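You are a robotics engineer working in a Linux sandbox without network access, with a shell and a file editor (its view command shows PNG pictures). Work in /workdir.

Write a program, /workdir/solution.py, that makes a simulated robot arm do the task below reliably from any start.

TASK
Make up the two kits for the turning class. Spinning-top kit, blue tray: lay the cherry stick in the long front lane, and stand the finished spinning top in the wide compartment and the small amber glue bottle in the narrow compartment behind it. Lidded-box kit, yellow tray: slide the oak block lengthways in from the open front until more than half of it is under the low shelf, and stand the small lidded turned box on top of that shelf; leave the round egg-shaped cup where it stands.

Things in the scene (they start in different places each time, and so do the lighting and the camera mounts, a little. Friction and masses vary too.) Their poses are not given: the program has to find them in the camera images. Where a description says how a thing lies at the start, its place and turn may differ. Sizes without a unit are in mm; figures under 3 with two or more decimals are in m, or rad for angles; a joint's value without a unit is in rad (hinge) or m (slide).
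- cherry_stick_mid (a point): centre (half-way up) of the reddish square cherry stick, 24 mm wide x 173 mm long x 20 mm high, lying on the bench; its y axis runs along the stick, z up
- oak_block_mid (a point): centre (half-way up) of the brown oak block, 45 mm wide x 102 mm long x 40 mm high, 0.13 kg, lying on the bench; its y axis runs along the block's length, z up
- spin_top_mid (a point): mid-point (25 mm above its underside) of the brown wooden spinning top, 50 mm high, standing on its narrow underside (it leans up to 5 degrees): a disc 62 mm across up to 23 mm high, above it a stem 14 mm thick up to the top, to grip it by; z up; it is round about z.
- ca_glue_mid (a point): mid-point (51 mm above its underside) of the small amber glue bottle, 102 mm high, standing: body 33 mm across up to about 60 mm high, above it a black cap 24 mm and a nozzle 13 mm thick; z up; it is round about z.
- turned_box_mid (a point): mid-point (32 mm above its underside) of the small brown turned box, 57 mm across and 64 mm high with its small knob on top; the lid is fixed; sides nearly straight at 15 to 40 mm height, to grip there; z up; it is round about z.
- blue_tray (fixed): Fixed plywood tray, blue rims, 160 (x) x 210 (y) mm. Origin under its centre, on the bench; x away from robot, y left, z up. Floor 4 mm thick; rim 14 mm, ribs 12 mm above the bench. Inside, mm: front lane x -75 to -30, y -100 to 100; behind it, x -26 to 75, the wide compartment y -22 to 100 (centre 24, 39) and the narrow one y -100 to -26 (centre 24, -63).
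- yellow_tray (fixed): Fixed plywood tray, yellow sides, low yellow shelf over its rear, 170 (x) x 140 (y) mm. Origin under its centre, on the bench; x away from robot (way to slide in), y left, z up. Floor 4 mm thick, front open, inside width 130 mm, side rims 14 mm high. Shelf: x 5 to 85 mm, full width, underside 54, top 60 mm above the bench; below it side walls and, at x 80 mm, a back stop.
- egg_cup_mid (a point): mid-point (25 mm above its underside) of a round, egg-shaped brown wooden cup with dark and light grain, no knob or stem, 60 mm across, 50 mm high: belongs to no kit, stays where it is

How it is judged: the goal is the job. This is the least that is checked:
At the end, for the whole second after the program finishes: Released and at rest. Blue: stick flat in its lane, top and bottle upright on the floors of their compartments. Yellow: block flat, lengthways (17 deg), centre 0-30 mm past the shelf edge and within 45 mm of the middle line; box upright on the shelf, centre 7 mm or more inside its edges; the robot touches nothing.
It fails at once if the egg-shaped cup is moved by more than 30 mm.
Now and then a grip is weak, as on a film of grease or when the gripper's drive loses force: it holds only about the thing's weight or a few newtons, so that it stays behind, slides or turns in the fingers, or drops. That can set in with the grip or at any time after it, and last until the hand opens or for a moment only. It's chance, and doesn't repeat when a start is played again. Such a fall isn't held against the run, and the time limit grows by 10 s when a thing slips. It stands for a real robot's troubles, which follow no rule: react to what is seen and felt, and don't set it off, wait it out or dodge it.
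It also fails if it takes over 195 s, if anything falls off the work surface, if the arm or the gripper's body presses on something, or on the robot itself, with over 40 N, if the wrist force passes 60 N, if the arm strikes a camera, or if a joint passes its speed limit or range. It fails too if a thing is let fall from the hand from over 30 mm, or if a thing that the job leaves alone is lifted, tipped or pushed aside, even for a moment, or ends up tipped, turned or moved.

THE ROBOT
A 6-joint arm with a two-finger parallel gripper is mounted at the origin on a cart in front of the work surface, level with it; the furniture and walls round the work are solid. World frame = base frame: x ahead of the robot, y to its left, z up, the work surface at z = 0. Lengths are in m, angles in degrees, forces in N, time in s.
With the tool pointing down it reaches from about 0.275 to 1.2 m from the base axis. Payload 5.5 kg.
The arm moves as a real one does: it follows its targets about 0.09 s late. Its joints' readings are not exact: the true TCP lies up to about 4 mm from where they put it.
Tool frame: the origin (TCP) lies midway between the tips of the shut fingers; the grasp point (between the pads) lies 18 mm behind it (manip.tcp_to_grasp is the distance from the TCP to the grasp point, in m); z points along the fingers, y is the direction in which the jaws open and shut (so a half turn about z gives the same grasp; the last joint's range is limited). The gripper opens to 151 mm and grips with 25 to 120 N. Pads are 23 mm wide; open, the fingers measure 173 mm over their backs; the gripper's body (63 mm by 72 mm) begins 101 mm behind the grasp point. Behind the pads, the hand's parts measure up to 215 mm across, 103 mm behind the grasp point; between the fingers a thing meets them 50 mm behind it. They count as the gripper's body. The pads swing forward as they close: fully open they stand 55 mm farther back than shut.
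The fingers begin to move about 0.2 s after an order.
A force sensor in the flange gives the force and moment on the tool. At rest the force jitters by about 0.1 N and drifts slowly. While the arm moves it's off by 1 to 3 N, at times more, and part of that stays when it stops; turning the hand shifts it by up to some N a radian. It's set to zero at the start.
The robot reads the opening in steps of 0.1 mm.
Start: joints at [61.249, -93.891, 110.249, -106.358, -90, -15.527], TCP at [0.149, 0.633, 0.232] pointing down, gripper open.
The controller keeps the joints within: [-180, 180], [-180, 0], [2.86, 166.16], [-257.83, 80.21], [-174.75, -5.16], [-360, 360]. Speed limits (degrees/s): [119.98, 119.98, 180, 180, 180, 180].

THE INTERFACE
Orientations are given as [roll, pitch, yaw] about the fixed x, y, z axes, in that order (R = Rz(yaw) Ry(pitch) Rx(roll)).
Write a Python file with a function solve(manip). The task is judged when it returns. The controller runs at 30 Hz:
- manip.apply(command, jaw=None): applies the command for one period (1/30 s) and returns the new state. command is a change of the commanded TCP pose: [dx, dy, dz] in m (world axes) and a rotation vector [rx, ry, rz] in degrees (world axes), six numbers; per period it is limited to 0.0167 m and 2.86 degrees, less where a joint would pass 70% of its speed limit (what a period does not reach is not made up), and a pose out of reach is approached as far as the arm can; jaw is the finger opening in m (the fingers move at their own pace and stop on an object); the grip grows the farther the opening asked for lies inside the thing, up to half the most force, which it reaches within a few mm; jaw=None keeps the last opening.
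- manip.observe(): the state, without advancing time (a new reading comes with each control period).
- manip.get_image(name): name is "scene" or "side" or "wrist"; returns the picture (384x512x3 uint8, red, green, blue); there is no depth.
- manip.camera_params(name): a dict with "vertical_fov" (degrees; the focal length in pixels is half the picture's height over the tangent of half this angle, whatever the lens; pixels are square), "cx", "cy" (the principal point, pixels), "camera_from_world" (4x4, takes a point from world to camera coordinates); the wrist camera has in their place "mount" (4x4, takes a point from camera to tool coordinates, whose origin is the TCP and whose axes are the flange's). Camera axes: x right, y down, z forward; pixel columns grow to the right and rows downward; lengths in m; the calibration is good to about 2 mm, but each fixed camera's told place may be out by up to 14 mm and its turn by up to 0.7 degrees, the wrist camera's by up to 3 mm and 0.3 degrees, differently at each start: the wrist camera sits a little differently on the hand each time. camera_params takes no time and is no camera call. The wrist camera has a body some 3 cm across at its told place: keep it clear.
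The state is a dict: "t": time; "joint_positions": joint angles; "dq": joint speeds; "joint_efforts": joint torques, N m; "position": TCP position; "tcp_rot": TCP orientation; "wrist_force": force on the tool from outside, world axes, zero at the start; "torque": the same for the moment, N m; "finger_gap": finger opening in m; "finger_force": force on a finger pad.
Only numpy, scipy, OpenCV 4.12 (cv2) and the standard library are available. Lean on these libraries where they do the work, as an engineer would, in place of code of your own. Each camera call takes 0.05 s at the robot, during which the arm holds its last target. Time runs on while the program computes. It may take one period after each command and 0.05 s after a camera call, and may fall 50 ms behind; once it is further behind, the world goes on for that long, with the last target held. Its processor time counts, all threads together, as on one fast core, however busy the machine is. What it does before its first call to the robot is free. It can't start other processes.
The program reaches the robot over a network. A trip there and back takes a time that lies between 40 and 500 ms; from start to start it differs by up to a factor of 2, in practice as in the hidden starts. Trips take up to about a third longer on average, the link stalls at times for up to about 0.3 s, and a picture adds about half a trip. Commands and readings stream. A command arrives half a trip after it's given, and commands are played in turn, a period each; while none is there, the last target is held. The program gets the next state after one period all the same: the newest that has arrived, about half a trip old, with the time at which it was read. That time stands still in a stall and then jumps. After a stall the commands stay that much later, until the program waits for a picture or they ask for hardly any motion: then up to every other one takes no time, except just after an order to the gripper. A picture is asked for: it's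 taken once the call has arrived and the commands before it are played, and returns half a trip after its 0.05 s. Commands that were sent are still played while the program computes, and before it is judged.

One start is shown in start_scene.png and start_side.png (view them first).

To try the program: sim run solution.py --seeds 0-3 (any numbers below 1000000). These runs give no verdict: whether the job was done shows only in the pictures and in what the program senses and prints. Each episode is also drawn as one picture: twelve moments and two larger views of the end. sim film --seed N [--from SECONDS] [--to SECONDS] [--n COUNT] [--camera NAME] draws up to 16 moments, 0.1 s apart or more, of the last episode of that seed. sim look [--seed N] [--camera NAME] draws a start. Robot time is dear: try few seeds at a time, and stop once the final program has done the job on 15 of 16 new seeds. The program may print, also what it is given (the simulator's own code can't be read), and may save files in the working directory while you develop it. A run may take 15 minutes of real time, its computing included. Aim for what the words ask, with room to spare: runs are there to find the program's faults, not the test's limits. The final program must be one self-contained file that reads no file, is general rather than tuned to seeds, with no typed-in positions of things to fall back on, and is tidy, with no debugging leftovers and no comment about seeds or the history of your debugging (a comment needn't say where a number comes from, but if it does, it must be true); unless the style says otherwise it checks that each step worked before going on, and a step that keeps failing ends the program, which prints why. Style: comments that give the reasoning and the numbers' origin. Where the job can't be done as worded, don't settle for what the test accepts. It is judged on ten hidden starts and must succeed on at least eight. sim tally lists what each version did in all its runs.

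View /workdir/start_scene.png

View /workdir/start_side.png

```bash
cd /workdir; ls -la; sim --help; sim run --help; sim look --help; sim film --help; nproc; python3 -V
```

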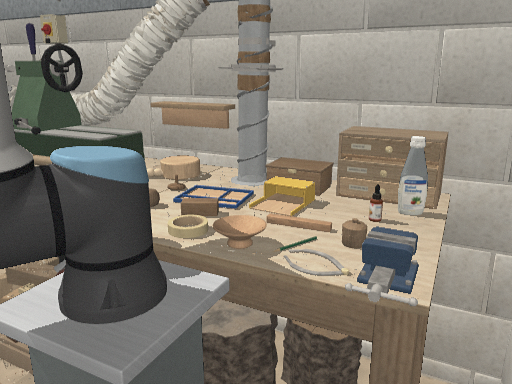

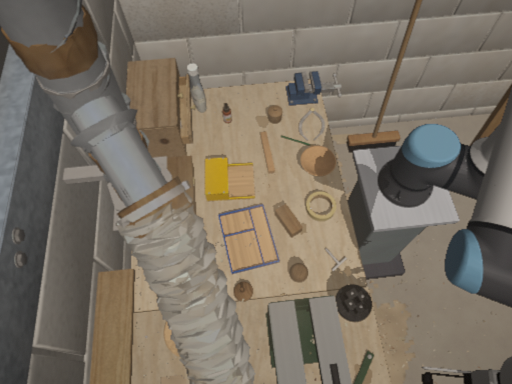

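```text
total 576
drwxr-xr-x  3 agent agent   4096 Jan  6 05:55 .
drwxr-xr-x 23 root  root    4096 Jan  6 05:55 ..
drwxr-xr-x  2 agent agent   4096 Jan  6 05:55 pics
-rw-r--r--  1 agent agent 334487 Jan  1  1970 start_scene.png
-rw-r--r--  1 agent agent 241026 Jan  1  1970 start_side.png
usage: sim [-h] {run,look,film,tally} ...

positional arguments:
  {run,look,film,tally}

options:
  -h, --help            show this help message and exit
usage: sim run [-h] [--seeds SEEDS] [--film] program

positional arguments:
  program

options:
  -h, --help     show this help message and exit
  --seeds SEEDS
  --film
usage: sim look [-h] [--seed SEED] [--camera CAMERA]

options:
  -h, --help       show this help message and exit
  --seed SEED
  --camera CAMERA
usage: sim film [-h] [--seed SEED] [--from START] [--to STOP] [--n N]
                [--camera CAMERA]

options:
  -h, --help       show this help message and exit
  --seed SEED
  --from START
  --to STOP
  --n N
  --camera CAMERA
4
Python 3.13.15
```

```bash
cd /workdir; for s in 1 2 3 4 5 6; do sim look --seed $s; done; sim look --seed 1 --camera wrist; ls -la . pics; python3 -c "import cv2,scipy,numpy;print(cv2.__version__,scipy.__version__,numpy.__version__)"; pip list 2>/dev/null
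```

```text
picture: /workdir/pics/look_1.png
picture: /workdir/pics/look_2.png
picture: /workdir/pics/look_3.png
picture: /workdir/pics/look_4.png
picture: /workdir/pics/look_5.png
picture: /workdir/pics/look_6.png
picture: /workdir/pics/look_7.png
.:
total 576
drwxr-xr-x  3 agent agent   4096 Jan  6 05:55 .
drwxr-xr-x 23 root  root    4096 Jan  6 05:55 ..
drwxr-xr-x  2 agent agent   4096 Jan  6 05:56 pics
-rw-r--r--  1 agent agent 334487 Jan  1  1970 start_scene.png
-rw-r--r--  1 agent agent 241026 Jan  1  1970 start_side.png

pics:
total 2236
drwxr-xr-x 2 agent agent   4096 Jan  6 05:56 .
drwxr-xr-x 3 agent agent   4096 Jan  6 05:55 ..
-rw-r--r-- 1 agent agent 334043 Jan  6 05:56 look_1.png
-rw-r--r-- 1 agent agent 333518 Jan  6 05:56 look_2.png
-rw-r--r-- 1 agent agent 336958 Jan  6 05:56 look_3.png
-rw-r--r-- 1 agent agent 336209 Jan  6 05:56 look_4.png
-rw-r--r-- 1 agent agent 340608 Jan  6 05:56 look_5.png
-rw-r--r-- 1 agent agent 334280 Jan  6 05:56 look_6.png
-rw-r--r-- 1 agent agent 248192 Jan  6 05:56 look_7.png
4.12.0 1.16.1 2.3.5
```

```bash
cd /workdir; for s in 1 2 3 4 5 6; do sim look --seed $s --camera side; done; python3 -c "
import cv2,numpy as np
a=[cv2.imread(f'pics/look_{i}.png') for i in range(1,14)]
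print([x.shape for x in a])
cv2.imwrite('m1.png',np.vstack([np.hstack(a[0:3]),np.hstack(a[3:6])]))
cv2.imwrite('m2.png',np.vstack([np.hstack(a[7:10]),np.hstack(a[10:13])]))
"
```

View /workdir/m1.png

View /workdir/m2.png

View /workdir/pics/look_7.png

```text
picture: /workdir/pics/look_8.png
picture: /workdir/pics/look_9.png
picture: /workdir/pics/look_10.png
picture: /workdir/pics/look_11.png
picture: /workdir/pics/look_12.png
picture: /workdir/pics/look_13.png
[(384, 512, 3), (384, 512, 3), (384, 512, 3), (384, 512, 3), (384, 512, 3), (384, 512, 3), (384, 512, 3), (384, 512, 3), (384, 512, 3), (384, 512, 3), (384, 512, 3), (384, 512, 3), (384, 512, 3)]
```

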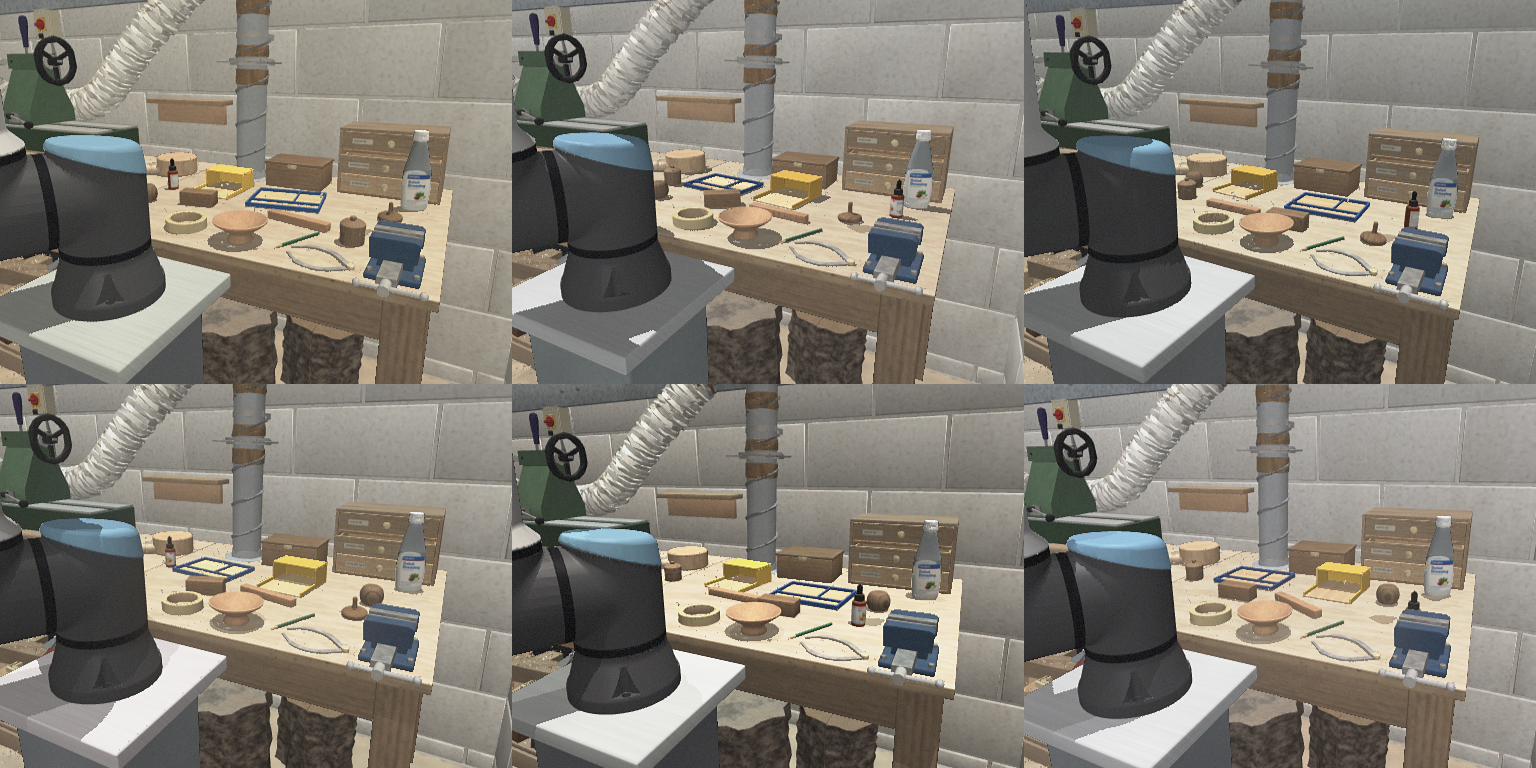

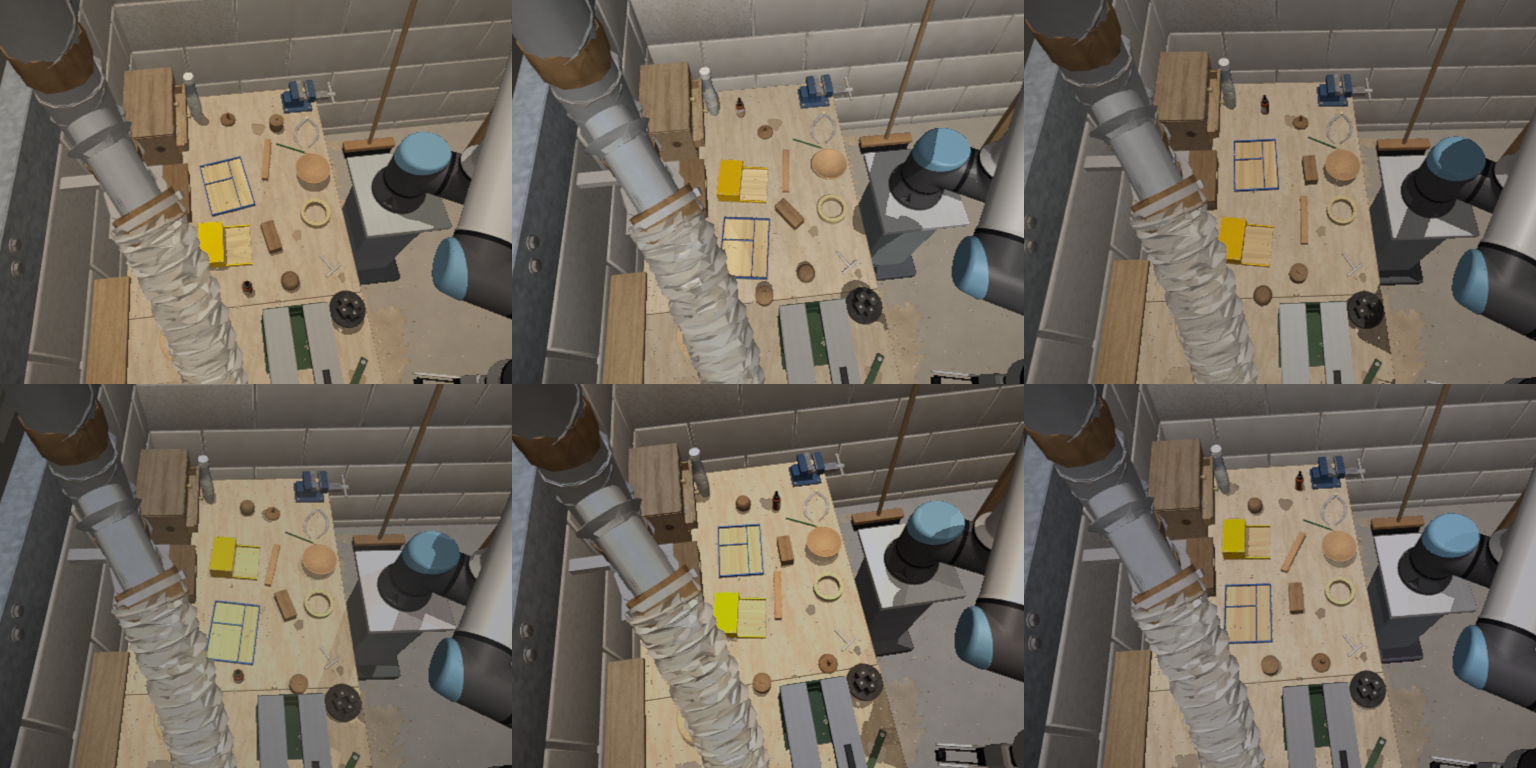

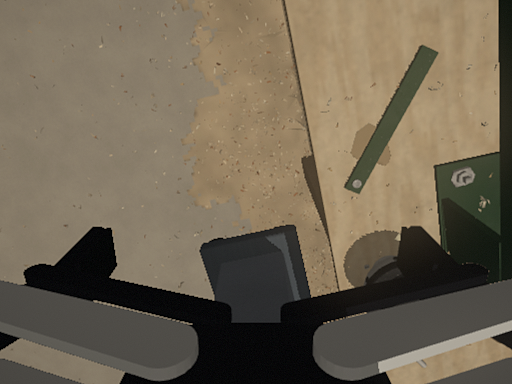

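```bash
cd /workdir; mkdir -p dev data; cat > dev/p0.py <<'E'
import numpy as np, cv2, pickle, time
def solve(m):
    np.set_printoptions(precision=4,suppress=True)
    print(m.observe()); print([a for a in dir(m) if not a.startswith('_')], m.tcp_to_grasp)
    d={}
    for n in ('scene','side','wrist'):
        p=m.camera_params(n); print(n,p)
        t=m.observe()['t']; d[n]=(p,m.get_image(n)); print(t,m.observe()['t'])
        if 'camera_from_world' in p: print(np.linalg.inv(p['camera_from_world']))
    pickle.dump(d,open('data/p0.pkl','wb'))
    for i in range(45):
        s=m.apply([0,0,0.003 if i<15 else 0,0,0,0],jaw=0.0 if i>5 else None)
        print(round(s['t'],3),np.array(s['position']),s['finger_gap'],s['finger_force'],np.array(s['wrist_force']))
    cv2.imwrite('data/closed.png',m.get_image('wrist')[...,::-1])
E
sim run dev/p0.py --seeds 1
```

```text
seed 1: ran (3.48 s)
  peaks (forces smoothed over 0.04 s; joint_speed as a share of its limit): {'wrist_N': 1.44, 'joint_speed': 0.05}
  printed:
    {'t': 0.0, 'joint_positions': array([  61.2494,  -93.8901,  110.2487, -106.3588,  -89.9998,  -15.5267]), 'dq': array([-0.0096,  0.0131, -0.0394, -0.0015,  0.0701,  0.0651]), 'joint_efforts': array([  0.0114, -40.7021, -47.1166,  -4.5228,   0.0233,   0.0071]), 'position': array([0.1487, 0.6328, 0.232 ]), 'tcp_rot': array([-179.9999,   -0.0003,   76.776 ]), 'wrist_force': array([0., 0., 0.]), 'torque': array([0.005 , 0.0034, 0.0019]), 'finger_force': 0.0, 'finger_gap': 0.150752}
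    ['PlanningError', 'apply', 'camera_params', 'get_image', 'observe', 'tcp_to_grasp'] 0.018
    scene {'vertical_fov': 49.585525586659564, 'cx': 250.53430599899255, 'cy': 185.7257371569329, 'camera_from_world': array([[ 0.4498, -0.8931, -0.0068, -0.2515],
           [-0.2422, -0.1146, -0.9634,  0.1839],
           [ 0.8597,  0.435 , -0.2679,  0.7338],
           [ 0.    ,  0.    ,  0.    ,  1.    ]])}
    0.0 0.125
    [[ 0.4498 -0.2422  0.8597 -0.4732]
     [-0.8931 -0.1146  0.435  -0.5227]
     [-0.0068 -0.9634 -0.2679  0.372 ]
     [ 0.      0.      0.      1.    ]]
    side {'vertical_fov': 52.584917146771566, 'cx': 255.9050081834696, 'cy': 188.29226308968623, 'camera_from_world': array([[-0.993 ,  0.1179, -0.0006,  0.5092],
           [ 0.1044,  0.8772, -0.4686,  0.0088],
           [-0.0547, -0.4654, -0.8834,  1.408 ],
           [ 0.    ,  0.    ,  0.    ,  1.    ]])}
    0.125 0.3083
    [[-0.993   0.1044 -0.0547  0.5818]
     [ 0.1179  0.8772 -0.4654  0.5876]
     [-0.0006 -0.4686 -0.8834  1.2482]
     [ 0.      0.      0.      1.    ]]
    wrist {'vertical_fov': 56.67320324028156, 'cx': 257.8584603825855, 'cy': 188.03516120739104, 'mount': array([[ 0.0007, -0.9414, -0.3373,  0.0914],
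           [ 1.    ,  0.001 , -0.0009, -0.0008],
           [ 0.0012, -0.3373,  0.9414, -0.2233],
           [ 0.    ,  0.    ,  0.    ,  1.    ]])}
    0.3083 0.4667
    0.492 [0.1487 0.6328 0.232 ] 0.150752 0.0 [-0.0077 -0.1688 -0.1772]
    0.525 [0.1487 0.6328 0.232 ] 0.150752 0.0 [ 0.1737  0.0579 -0.0378]
    0.558 [0.1487 0.6328 0.232 ] 0.150752 0.0 [-0.0479  0.1937  0.2163]
    0.583 [0.1487 0.6327 0.2321] 0.150752 0.0 [ 0.0626  0.3948 -1.2448]
    0.633 [0.1486 0.6325 0.2337] 0.150752 0.0 [-0.1617  0.2623 -2.1581]
    0.658 [0.1486 0.6325 0.2352] 0.150752 0.0 [ 0.3648  0.2189 -1.6432]
    0.692 [0.1486 0.6325 0.2379] 0.150752 0.0 [-0.0377  0.2354 -1.3066]
    0.733 [0.1486 0.6326 0.2416] 0.150752 0.0 [-0.2924  0.5475 -1.3152]
    0.767 [0.1487 0.6327 0.2446] 0.150752 0.0 [ 0.2757  0.5419 -0.3835]
    0.783 [0.1487 0.6327 0.2461] 0.150752 0.0 [ 0.1039  0.398  -0.0968]
    0.825 [0.1487 0.6328 0.2496] 0.150752 0.0 [-0.0252  0.2686 -0.5623]
    0.867 [0.1487 0.6328 0.2531] 0.150752 0.0 [-0.0985  0.3125 -0.7598]
    0.892 [0.1487 0.6328 0.2553] 0.150752 0.0 [ 0.1058  0.0242 -0.4471]
    0.933 [0.1487 0.6328 0.259 ] 0.150752 0.0 [-0.5278  0.3945 -0.5939]
    0.967 [0.1487 0.6328 0.262 ] 0.14952 0.0 [ 0.4638  0.5236 -0.1725]
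    1.0 [0.1487 0.6328 0.265 ] 0.146384 0.0 [ 0.0366 -0.1147  0.4788]
    1.033 [0.1487 0.6328 0.268 ] 0.1428 0.0 [-0.2369 -0.3247  0.4703]
    1.058 [0.1487 0.6328 0.2702] 0.139776 0.0 [-0.4496 -0.2868 -0.0278]
    1.092 [0.1487 0.6328 0.2731] 0.135408 0.0 [-0.489   0.3767  1.1527]
    1.133 [0.1488 0.633  0.2757] 0.129472 0.0 [-0.0872  0.3924  1.4515]
    1.167 [0.1488 0.6331 0.2768] 0.12432 0.0 [-0.1851  0.3365  0.5888]
    1.192 [0.1488 0.633  0.2771] 0.120176 0.0 [-0.0587  0.2585  0.1592]
    1.225 [0.1488 0.633  0.2772] 0.114352 0.0 [-0.0325  0.1979  0.0893]
    1.258 [0.1488 0.6329 0.2771] 0.10808 0.0 [ 0.1396  0.5731 -0.0881]
    1.3 [0.1488 0.6328 0.2771] 0.09990399999999999 0.0 [0.0541 0.142  0.1071]
    1.333 [0.1487 0.6328 0.2771] 0.093072 0.0 [0.1214 0.353  0.0708]
    1.358 [0.1487 0.6328 0.2771] 0.087808 0.0 [ 0.1096  0.3159 -0.4307]
    1.4 [0.1487 0.6328 0.277 ] 0.080528 0.0 [ 0.0718  0.2053 -0.0172]
    1.425 [0.1487 0.6328 0.277 ] 0.076496 0.0 [ 0.187   0.3156 -0.1305]
    1.458 [0.1487 0.6328 0.277 ] 0.07112 0.0 [ 0.2171  0.4284 -0.0554]
    1.467 [0.1487 0.6328 0.277 ] 0.069888 0.0 [ 0.2242  0.4232 -0.0795]
    1.533 [0.1487 0.6328 0.277 ] 0.059136 0.0 [0.0059 0.2874 0.0698]
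    1.567 [0.1487 0.6328 0.277 ] 0.053871999999999996 0.0 [ 0.1091  0.2181 -0.26  ]
    1.592 [0.1487 0.6328 0.277 ] 0.04984 0.0 [0.0104 0.3234 0.1986]
    1.625 [0.1487 0.6328 0.277 ] 0.044464 0.0 [0.0859 0.1899 0.0718]
    1.65 [0.1487 0.6328 0.277 ] 0.040544 0.0 [0.1249 0.3529 0.0465]
    1.692 [0.1487 0.6328 0.277 ] 0.033824 0.0 [ 0.0269  0.289  -0.006 ]
    1.725 [0.1487 0.6328 0.277 ] 0.028448 0.0 [0.0975 0.1959 0.0025]
    1.758 [0.1487 0.6328 0.277 ] 0.023184 0.0 [-0.0227  0.2012  0.0337]
    1.792 [0.1487 0.6328 0.277 ] 0.017808 0.0 [-0.0204  0.3049  0.0824]
    1.833 [0.1487 0.6328 0.277 ] 0.0112 0.0 [ 0.0773  0.1076 -0.1056]
    1.858 [0.1487 0.6328 0.277 ] 0.007168 0.0 [0.1399 0.2564 0.0497]
    1.892 [0.1487 0.6328 0.277 ] 0.001792 0.0 [0.2216 0.2557 0.0268]
    1.925 [0.1487 0.6328 0.277 ] 0.000224 0.0 [0.0566 0.0922 0.0862]
    1.958 [0.1487 0.6328 0.277 ] 0.0 0.0 [ 0.1474 -0.0416  0.1023]
seed 1 drawn, picture: /workdir/pics/film_1_1.png
1 run
```

```bash
cd /workdir; cat > dev/rect.py <<'E'
import numpy as np, cv2, pickle
d=pickle.load(open('data/p0.pkl','rb'))
def rect(p,im,z=0):
    f=192/np.tan(np.radians(p['vertical_fov']/2)); T=p['camera_from_world']
    xs=np.arange(1.1,0.0,-0.001); ys=np.arange(0.8,-0.6,-0.001)
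    X,Y=np.meshgrid(xs,ys,indexing='ij')
    P=np.stack([X,Y,0*X+z],-1)@T[:3,:3].T+T[:3,3]
    o=cv2.remap(im,(f*P[...,0]/P[...,2]+p['cx']).astype('f'),(f*P[...,1]/P[...,2]+p['cy']).astype('f'),cv2.INTER_CUBIC)[...,::-1].copy()
    for x in np.arange(.1,1.1,.1):
        r=int(round((1.1-x)*1000)); cv2.line(o,(0,r),(1400,r),(255,255,255),1); cv2.putText(o,'%.1f'%x,(0,r),0,.5,(0,0,255))
    for y in np.arange(-.5,.8,.1):
        r=int(round((.8-y)*1000)); cv2.line(o,(r,0),(r,1100),(255,255,255),1); cv2.putText(o,'%.1f'%y,(r,15),0,.5,(0,0,255))
    return o
cv2.imwrite('m1.png',rect(*d['side']))
cv2.imwrite('m2.png',cv2.resize(d['scene'][1][...,::-1],None,fx=3,fy=3,interpolation=cv2.INTER_CUBIC))
E
python3 dev/rect.py
```

View /workdir/m1.png

View /workdir/m2.png

View /workdir/pics/film_1_1.png

View /workdir/data/closed.png

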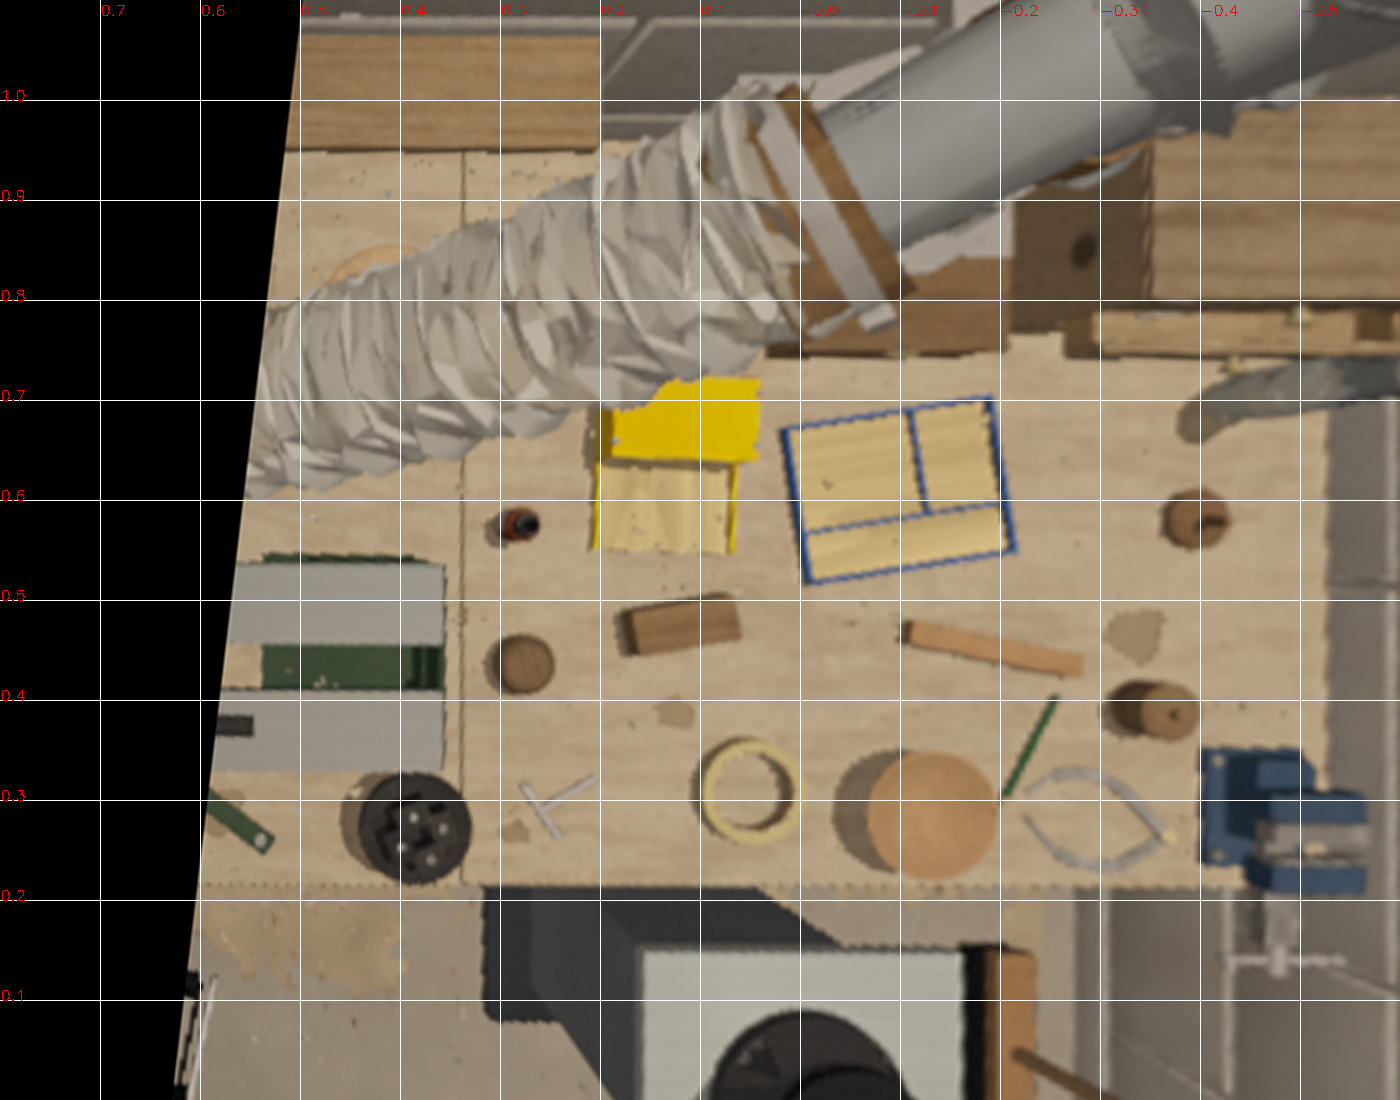

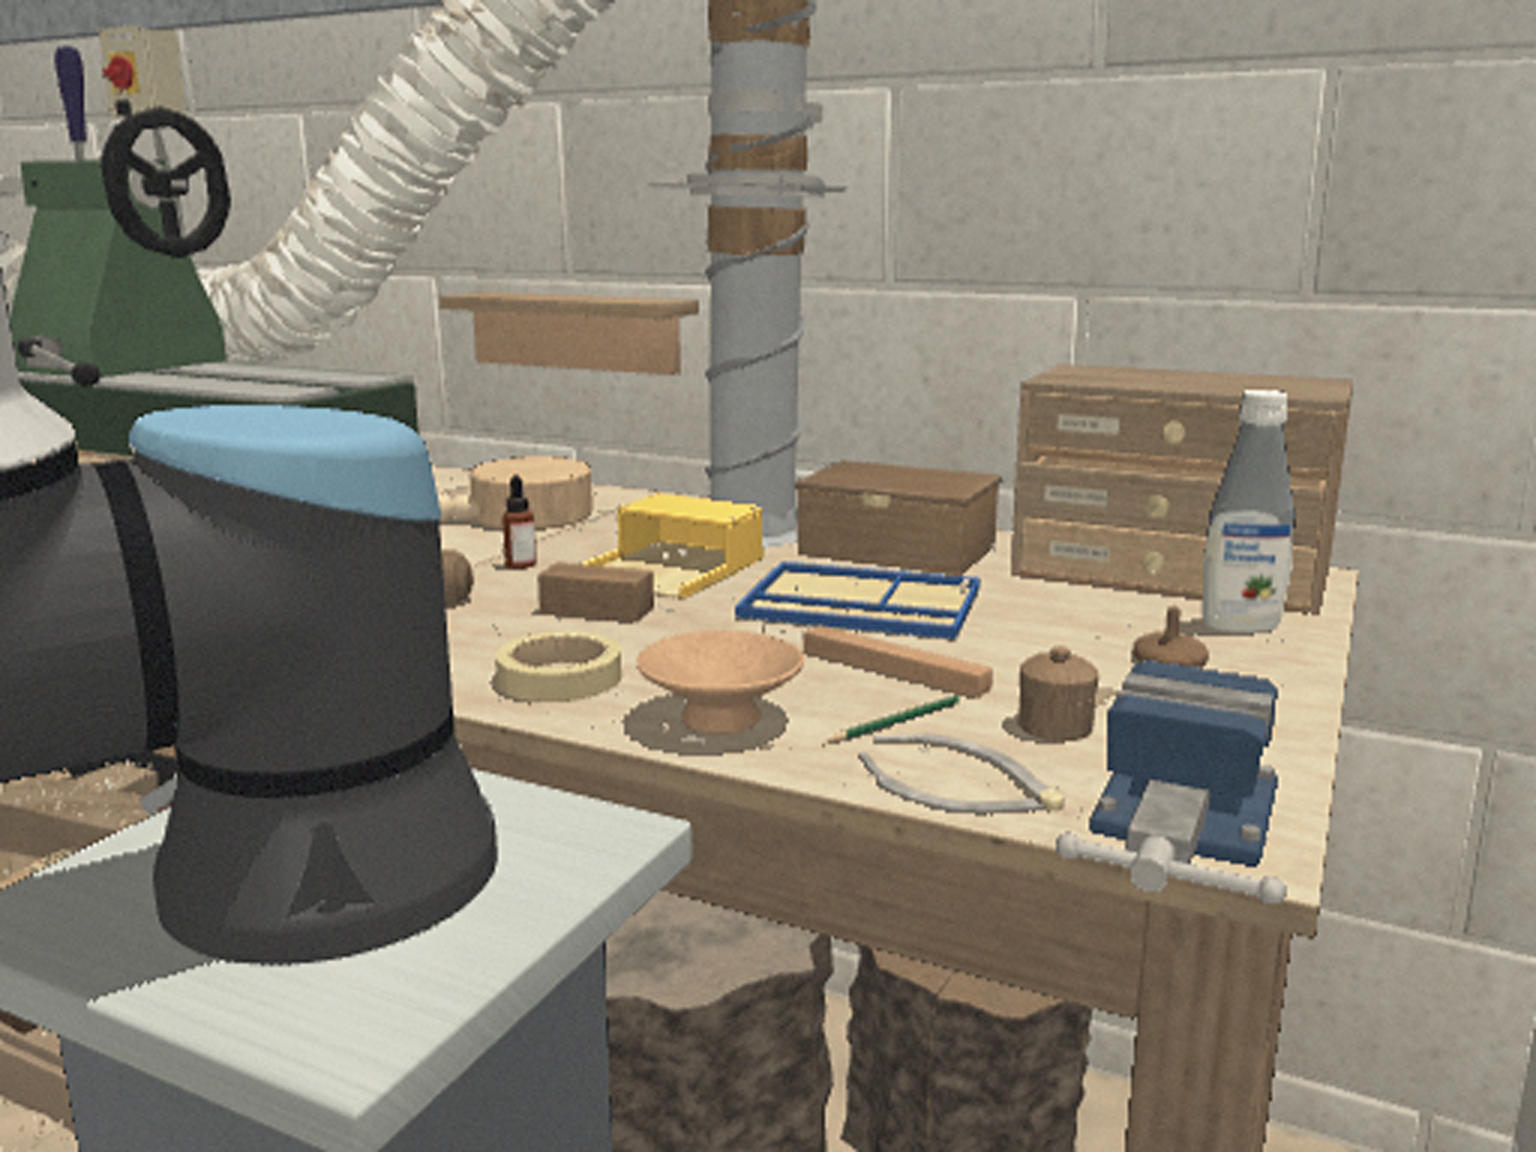

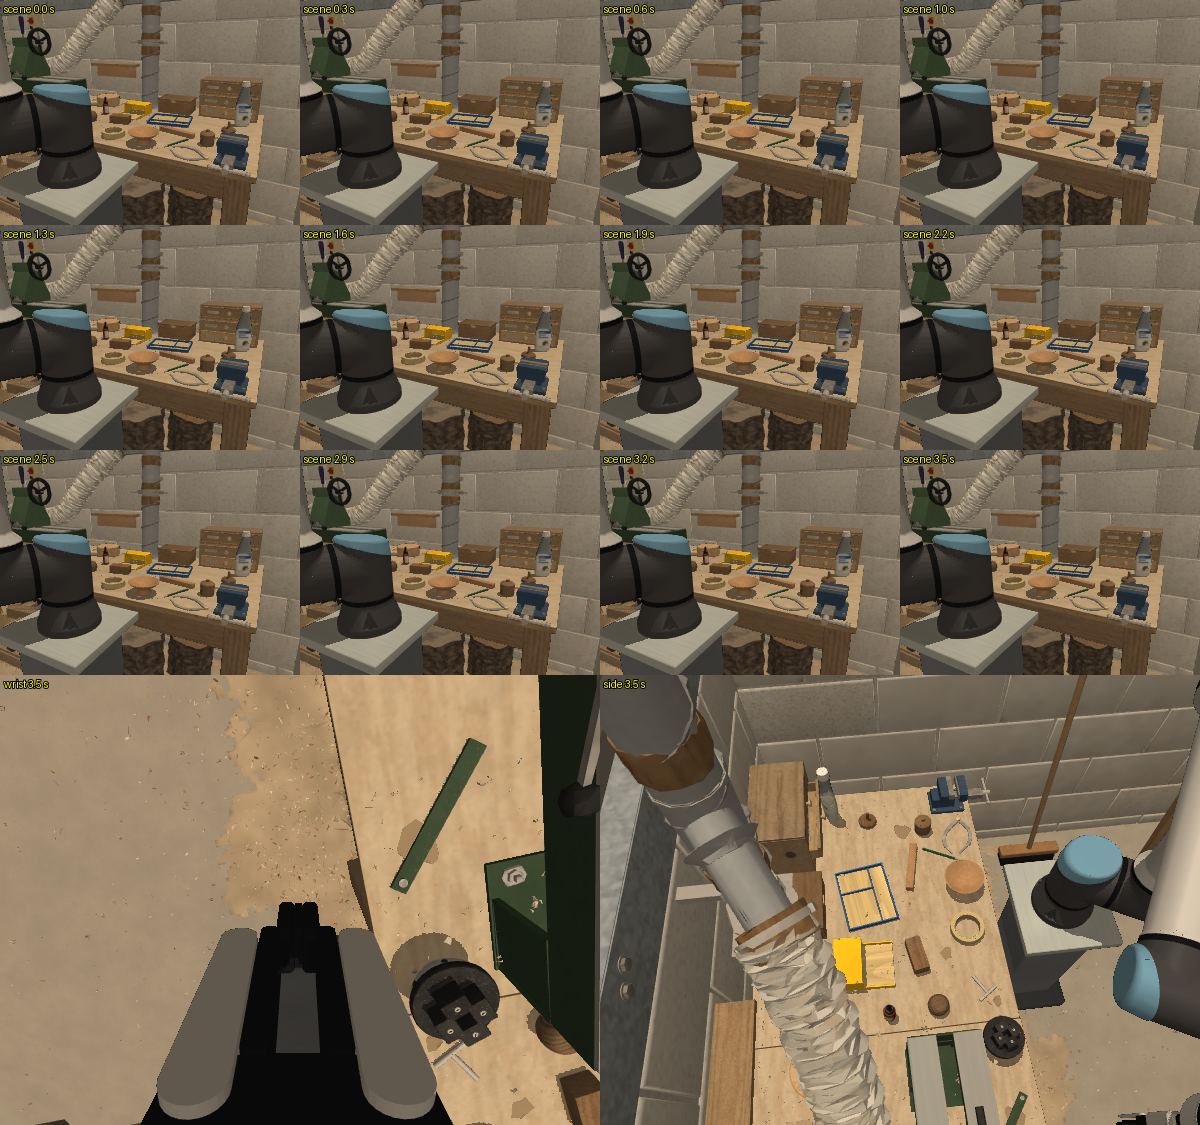

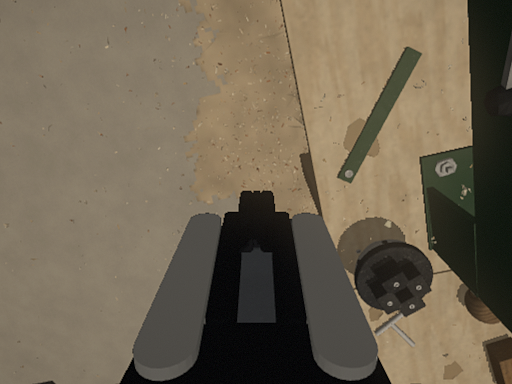

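```bash
cd /workdir; cat > dev/tri.py <<'E'
import numpy as np, cv2, pickle
d=pickle.load(open('data/p0.pkl','rb'))
def ray(n,u,v):
    p=d[n][0]; f=192/np.tan(np.radians(p['vertical_fov']/2)); T=np.linalg.inv(p['camera_from_world'])
    r=T[:3,:3]@np.array([(u-p['cx'])/f,(v-p['cy'])/f,1]); return T[:3,3],r/np.linalg.norm(r)
def tri(uv,xy):
    o1,r1=ray('scene',uv[0]/3,uv[1]/3); o2=ray('side',0,0)[0]; r2=np.array([*xy,0])-o2; r2/=np.linalg.norm(r2)
    t=np.linalg.lstsq(np.c_[r1,-r2],o2-o1,rcond=None)[0]; a,b=o1+t[0]*r1,o2+t[1]*r2
    return ((a+b)/2).round(3),np.linalg.norm(a-b).round(3)
print('lathe far corner',tri((413,382),(.535,.357)))
print('drawer front left top',tri((1022,383),(.80,-.35)))
print('vice top',tri((1130,675),(.30,-.45)))
print('bowl',tri((720,660),(.285,-.13)))
for n,uv in [('salad base',(1243,622)),('box fl',(800,556)),('box fr',(960,570)),('drawer fl',(1015,575)),('duct',(755,535))]:
    o,r=ray('scene',uv[0]/3,uv[1]/3); P=o-r*o[2]/r[2]; print(n,P.round(3))
def h(uv,xy):
    o,r=ray('scene',uv[0]/3,uv[1]/3); return (o+r*np.linalg.norm(o[:2]-xy)/np.linalg.norm(r[:2])).round(3)
print(h((1265,392),(.68,-.39)),h((800,480),(.75,.03)))
# hose: candidates along scene rays projected into side-rectified coordinates
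o2=ray('side',0,0)[0]
for uv in [(260,310),(380,180),(520,20)]:
    o,r=ray('scene',uv[0]/3,uv[1]/3)
    for t in (1.4,1.5,1.6,1.7):
        P=o+t*r; print(uv,P.round(2),(o2+(P-o2)*o2[2]/(o2[2]-P[2])).round(2))
E
python3 dev/tri.py
```

```text
lathe far corner (array([0.543, 0.393, 0.2  ]), np.float64(0.003))
drawer front left top (array([ 0.765, -0.2  ,  0.203]), np.float64(0.003))
vice top (array([ 0.318, -0.394,  0.075]), np.float64(0.01))
bowl (array([ 0.297, -0.104,  0.048]), np.float64(0.003))
salad base [ 0.715 -0.433  0.   ]
box fl [0.748 0.035 0.   ]
box fr [ 0.77  -0.143  0.   ]
drawer fl [ 0.777 -0.201  0.   ]
duct [0.81  0.122 0.   ]
[ 0.684 -0.434  0.218] [0.748 0.035 0.087]
(260, 310) [0.46 0.51 0.28] [0.43 0.49 0.  ]
(260, 310) [0.53 0.59 0.27] [0.51 0.59 0.  ]
(260, 310) [0.6  0.66 0.26] [0.6  0.68 0.  ]
(260, 310) [0.66 0.74 0.26] [0.68 0.78 0.  ]
(380, 180) [0.56 0.43 0.4 ] [0.54 0.35 0.  ]
(380, 180) [0.63 0.49 0.41] [0.65 0.45 0.  ]
(380, 180) [0.7  0.56 0.41] [0.76 0.55 0.  ]
(380, 180) [0.78 0.63 0.41] [0.87 0.65 0.  ]
(520, 20) [0.64 0.3  0.56] [0.69 0.07 0.  ]
(520, 20) [0.72 0.36 0.57] [0.84 0.17 0.  ]
(520, 20) [0.8  0.42 0.59] [1.   0.27 0.  ]
(520, 20) [0.88 0.48 0.6 ] [1.16 0.38 0.  ]
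```

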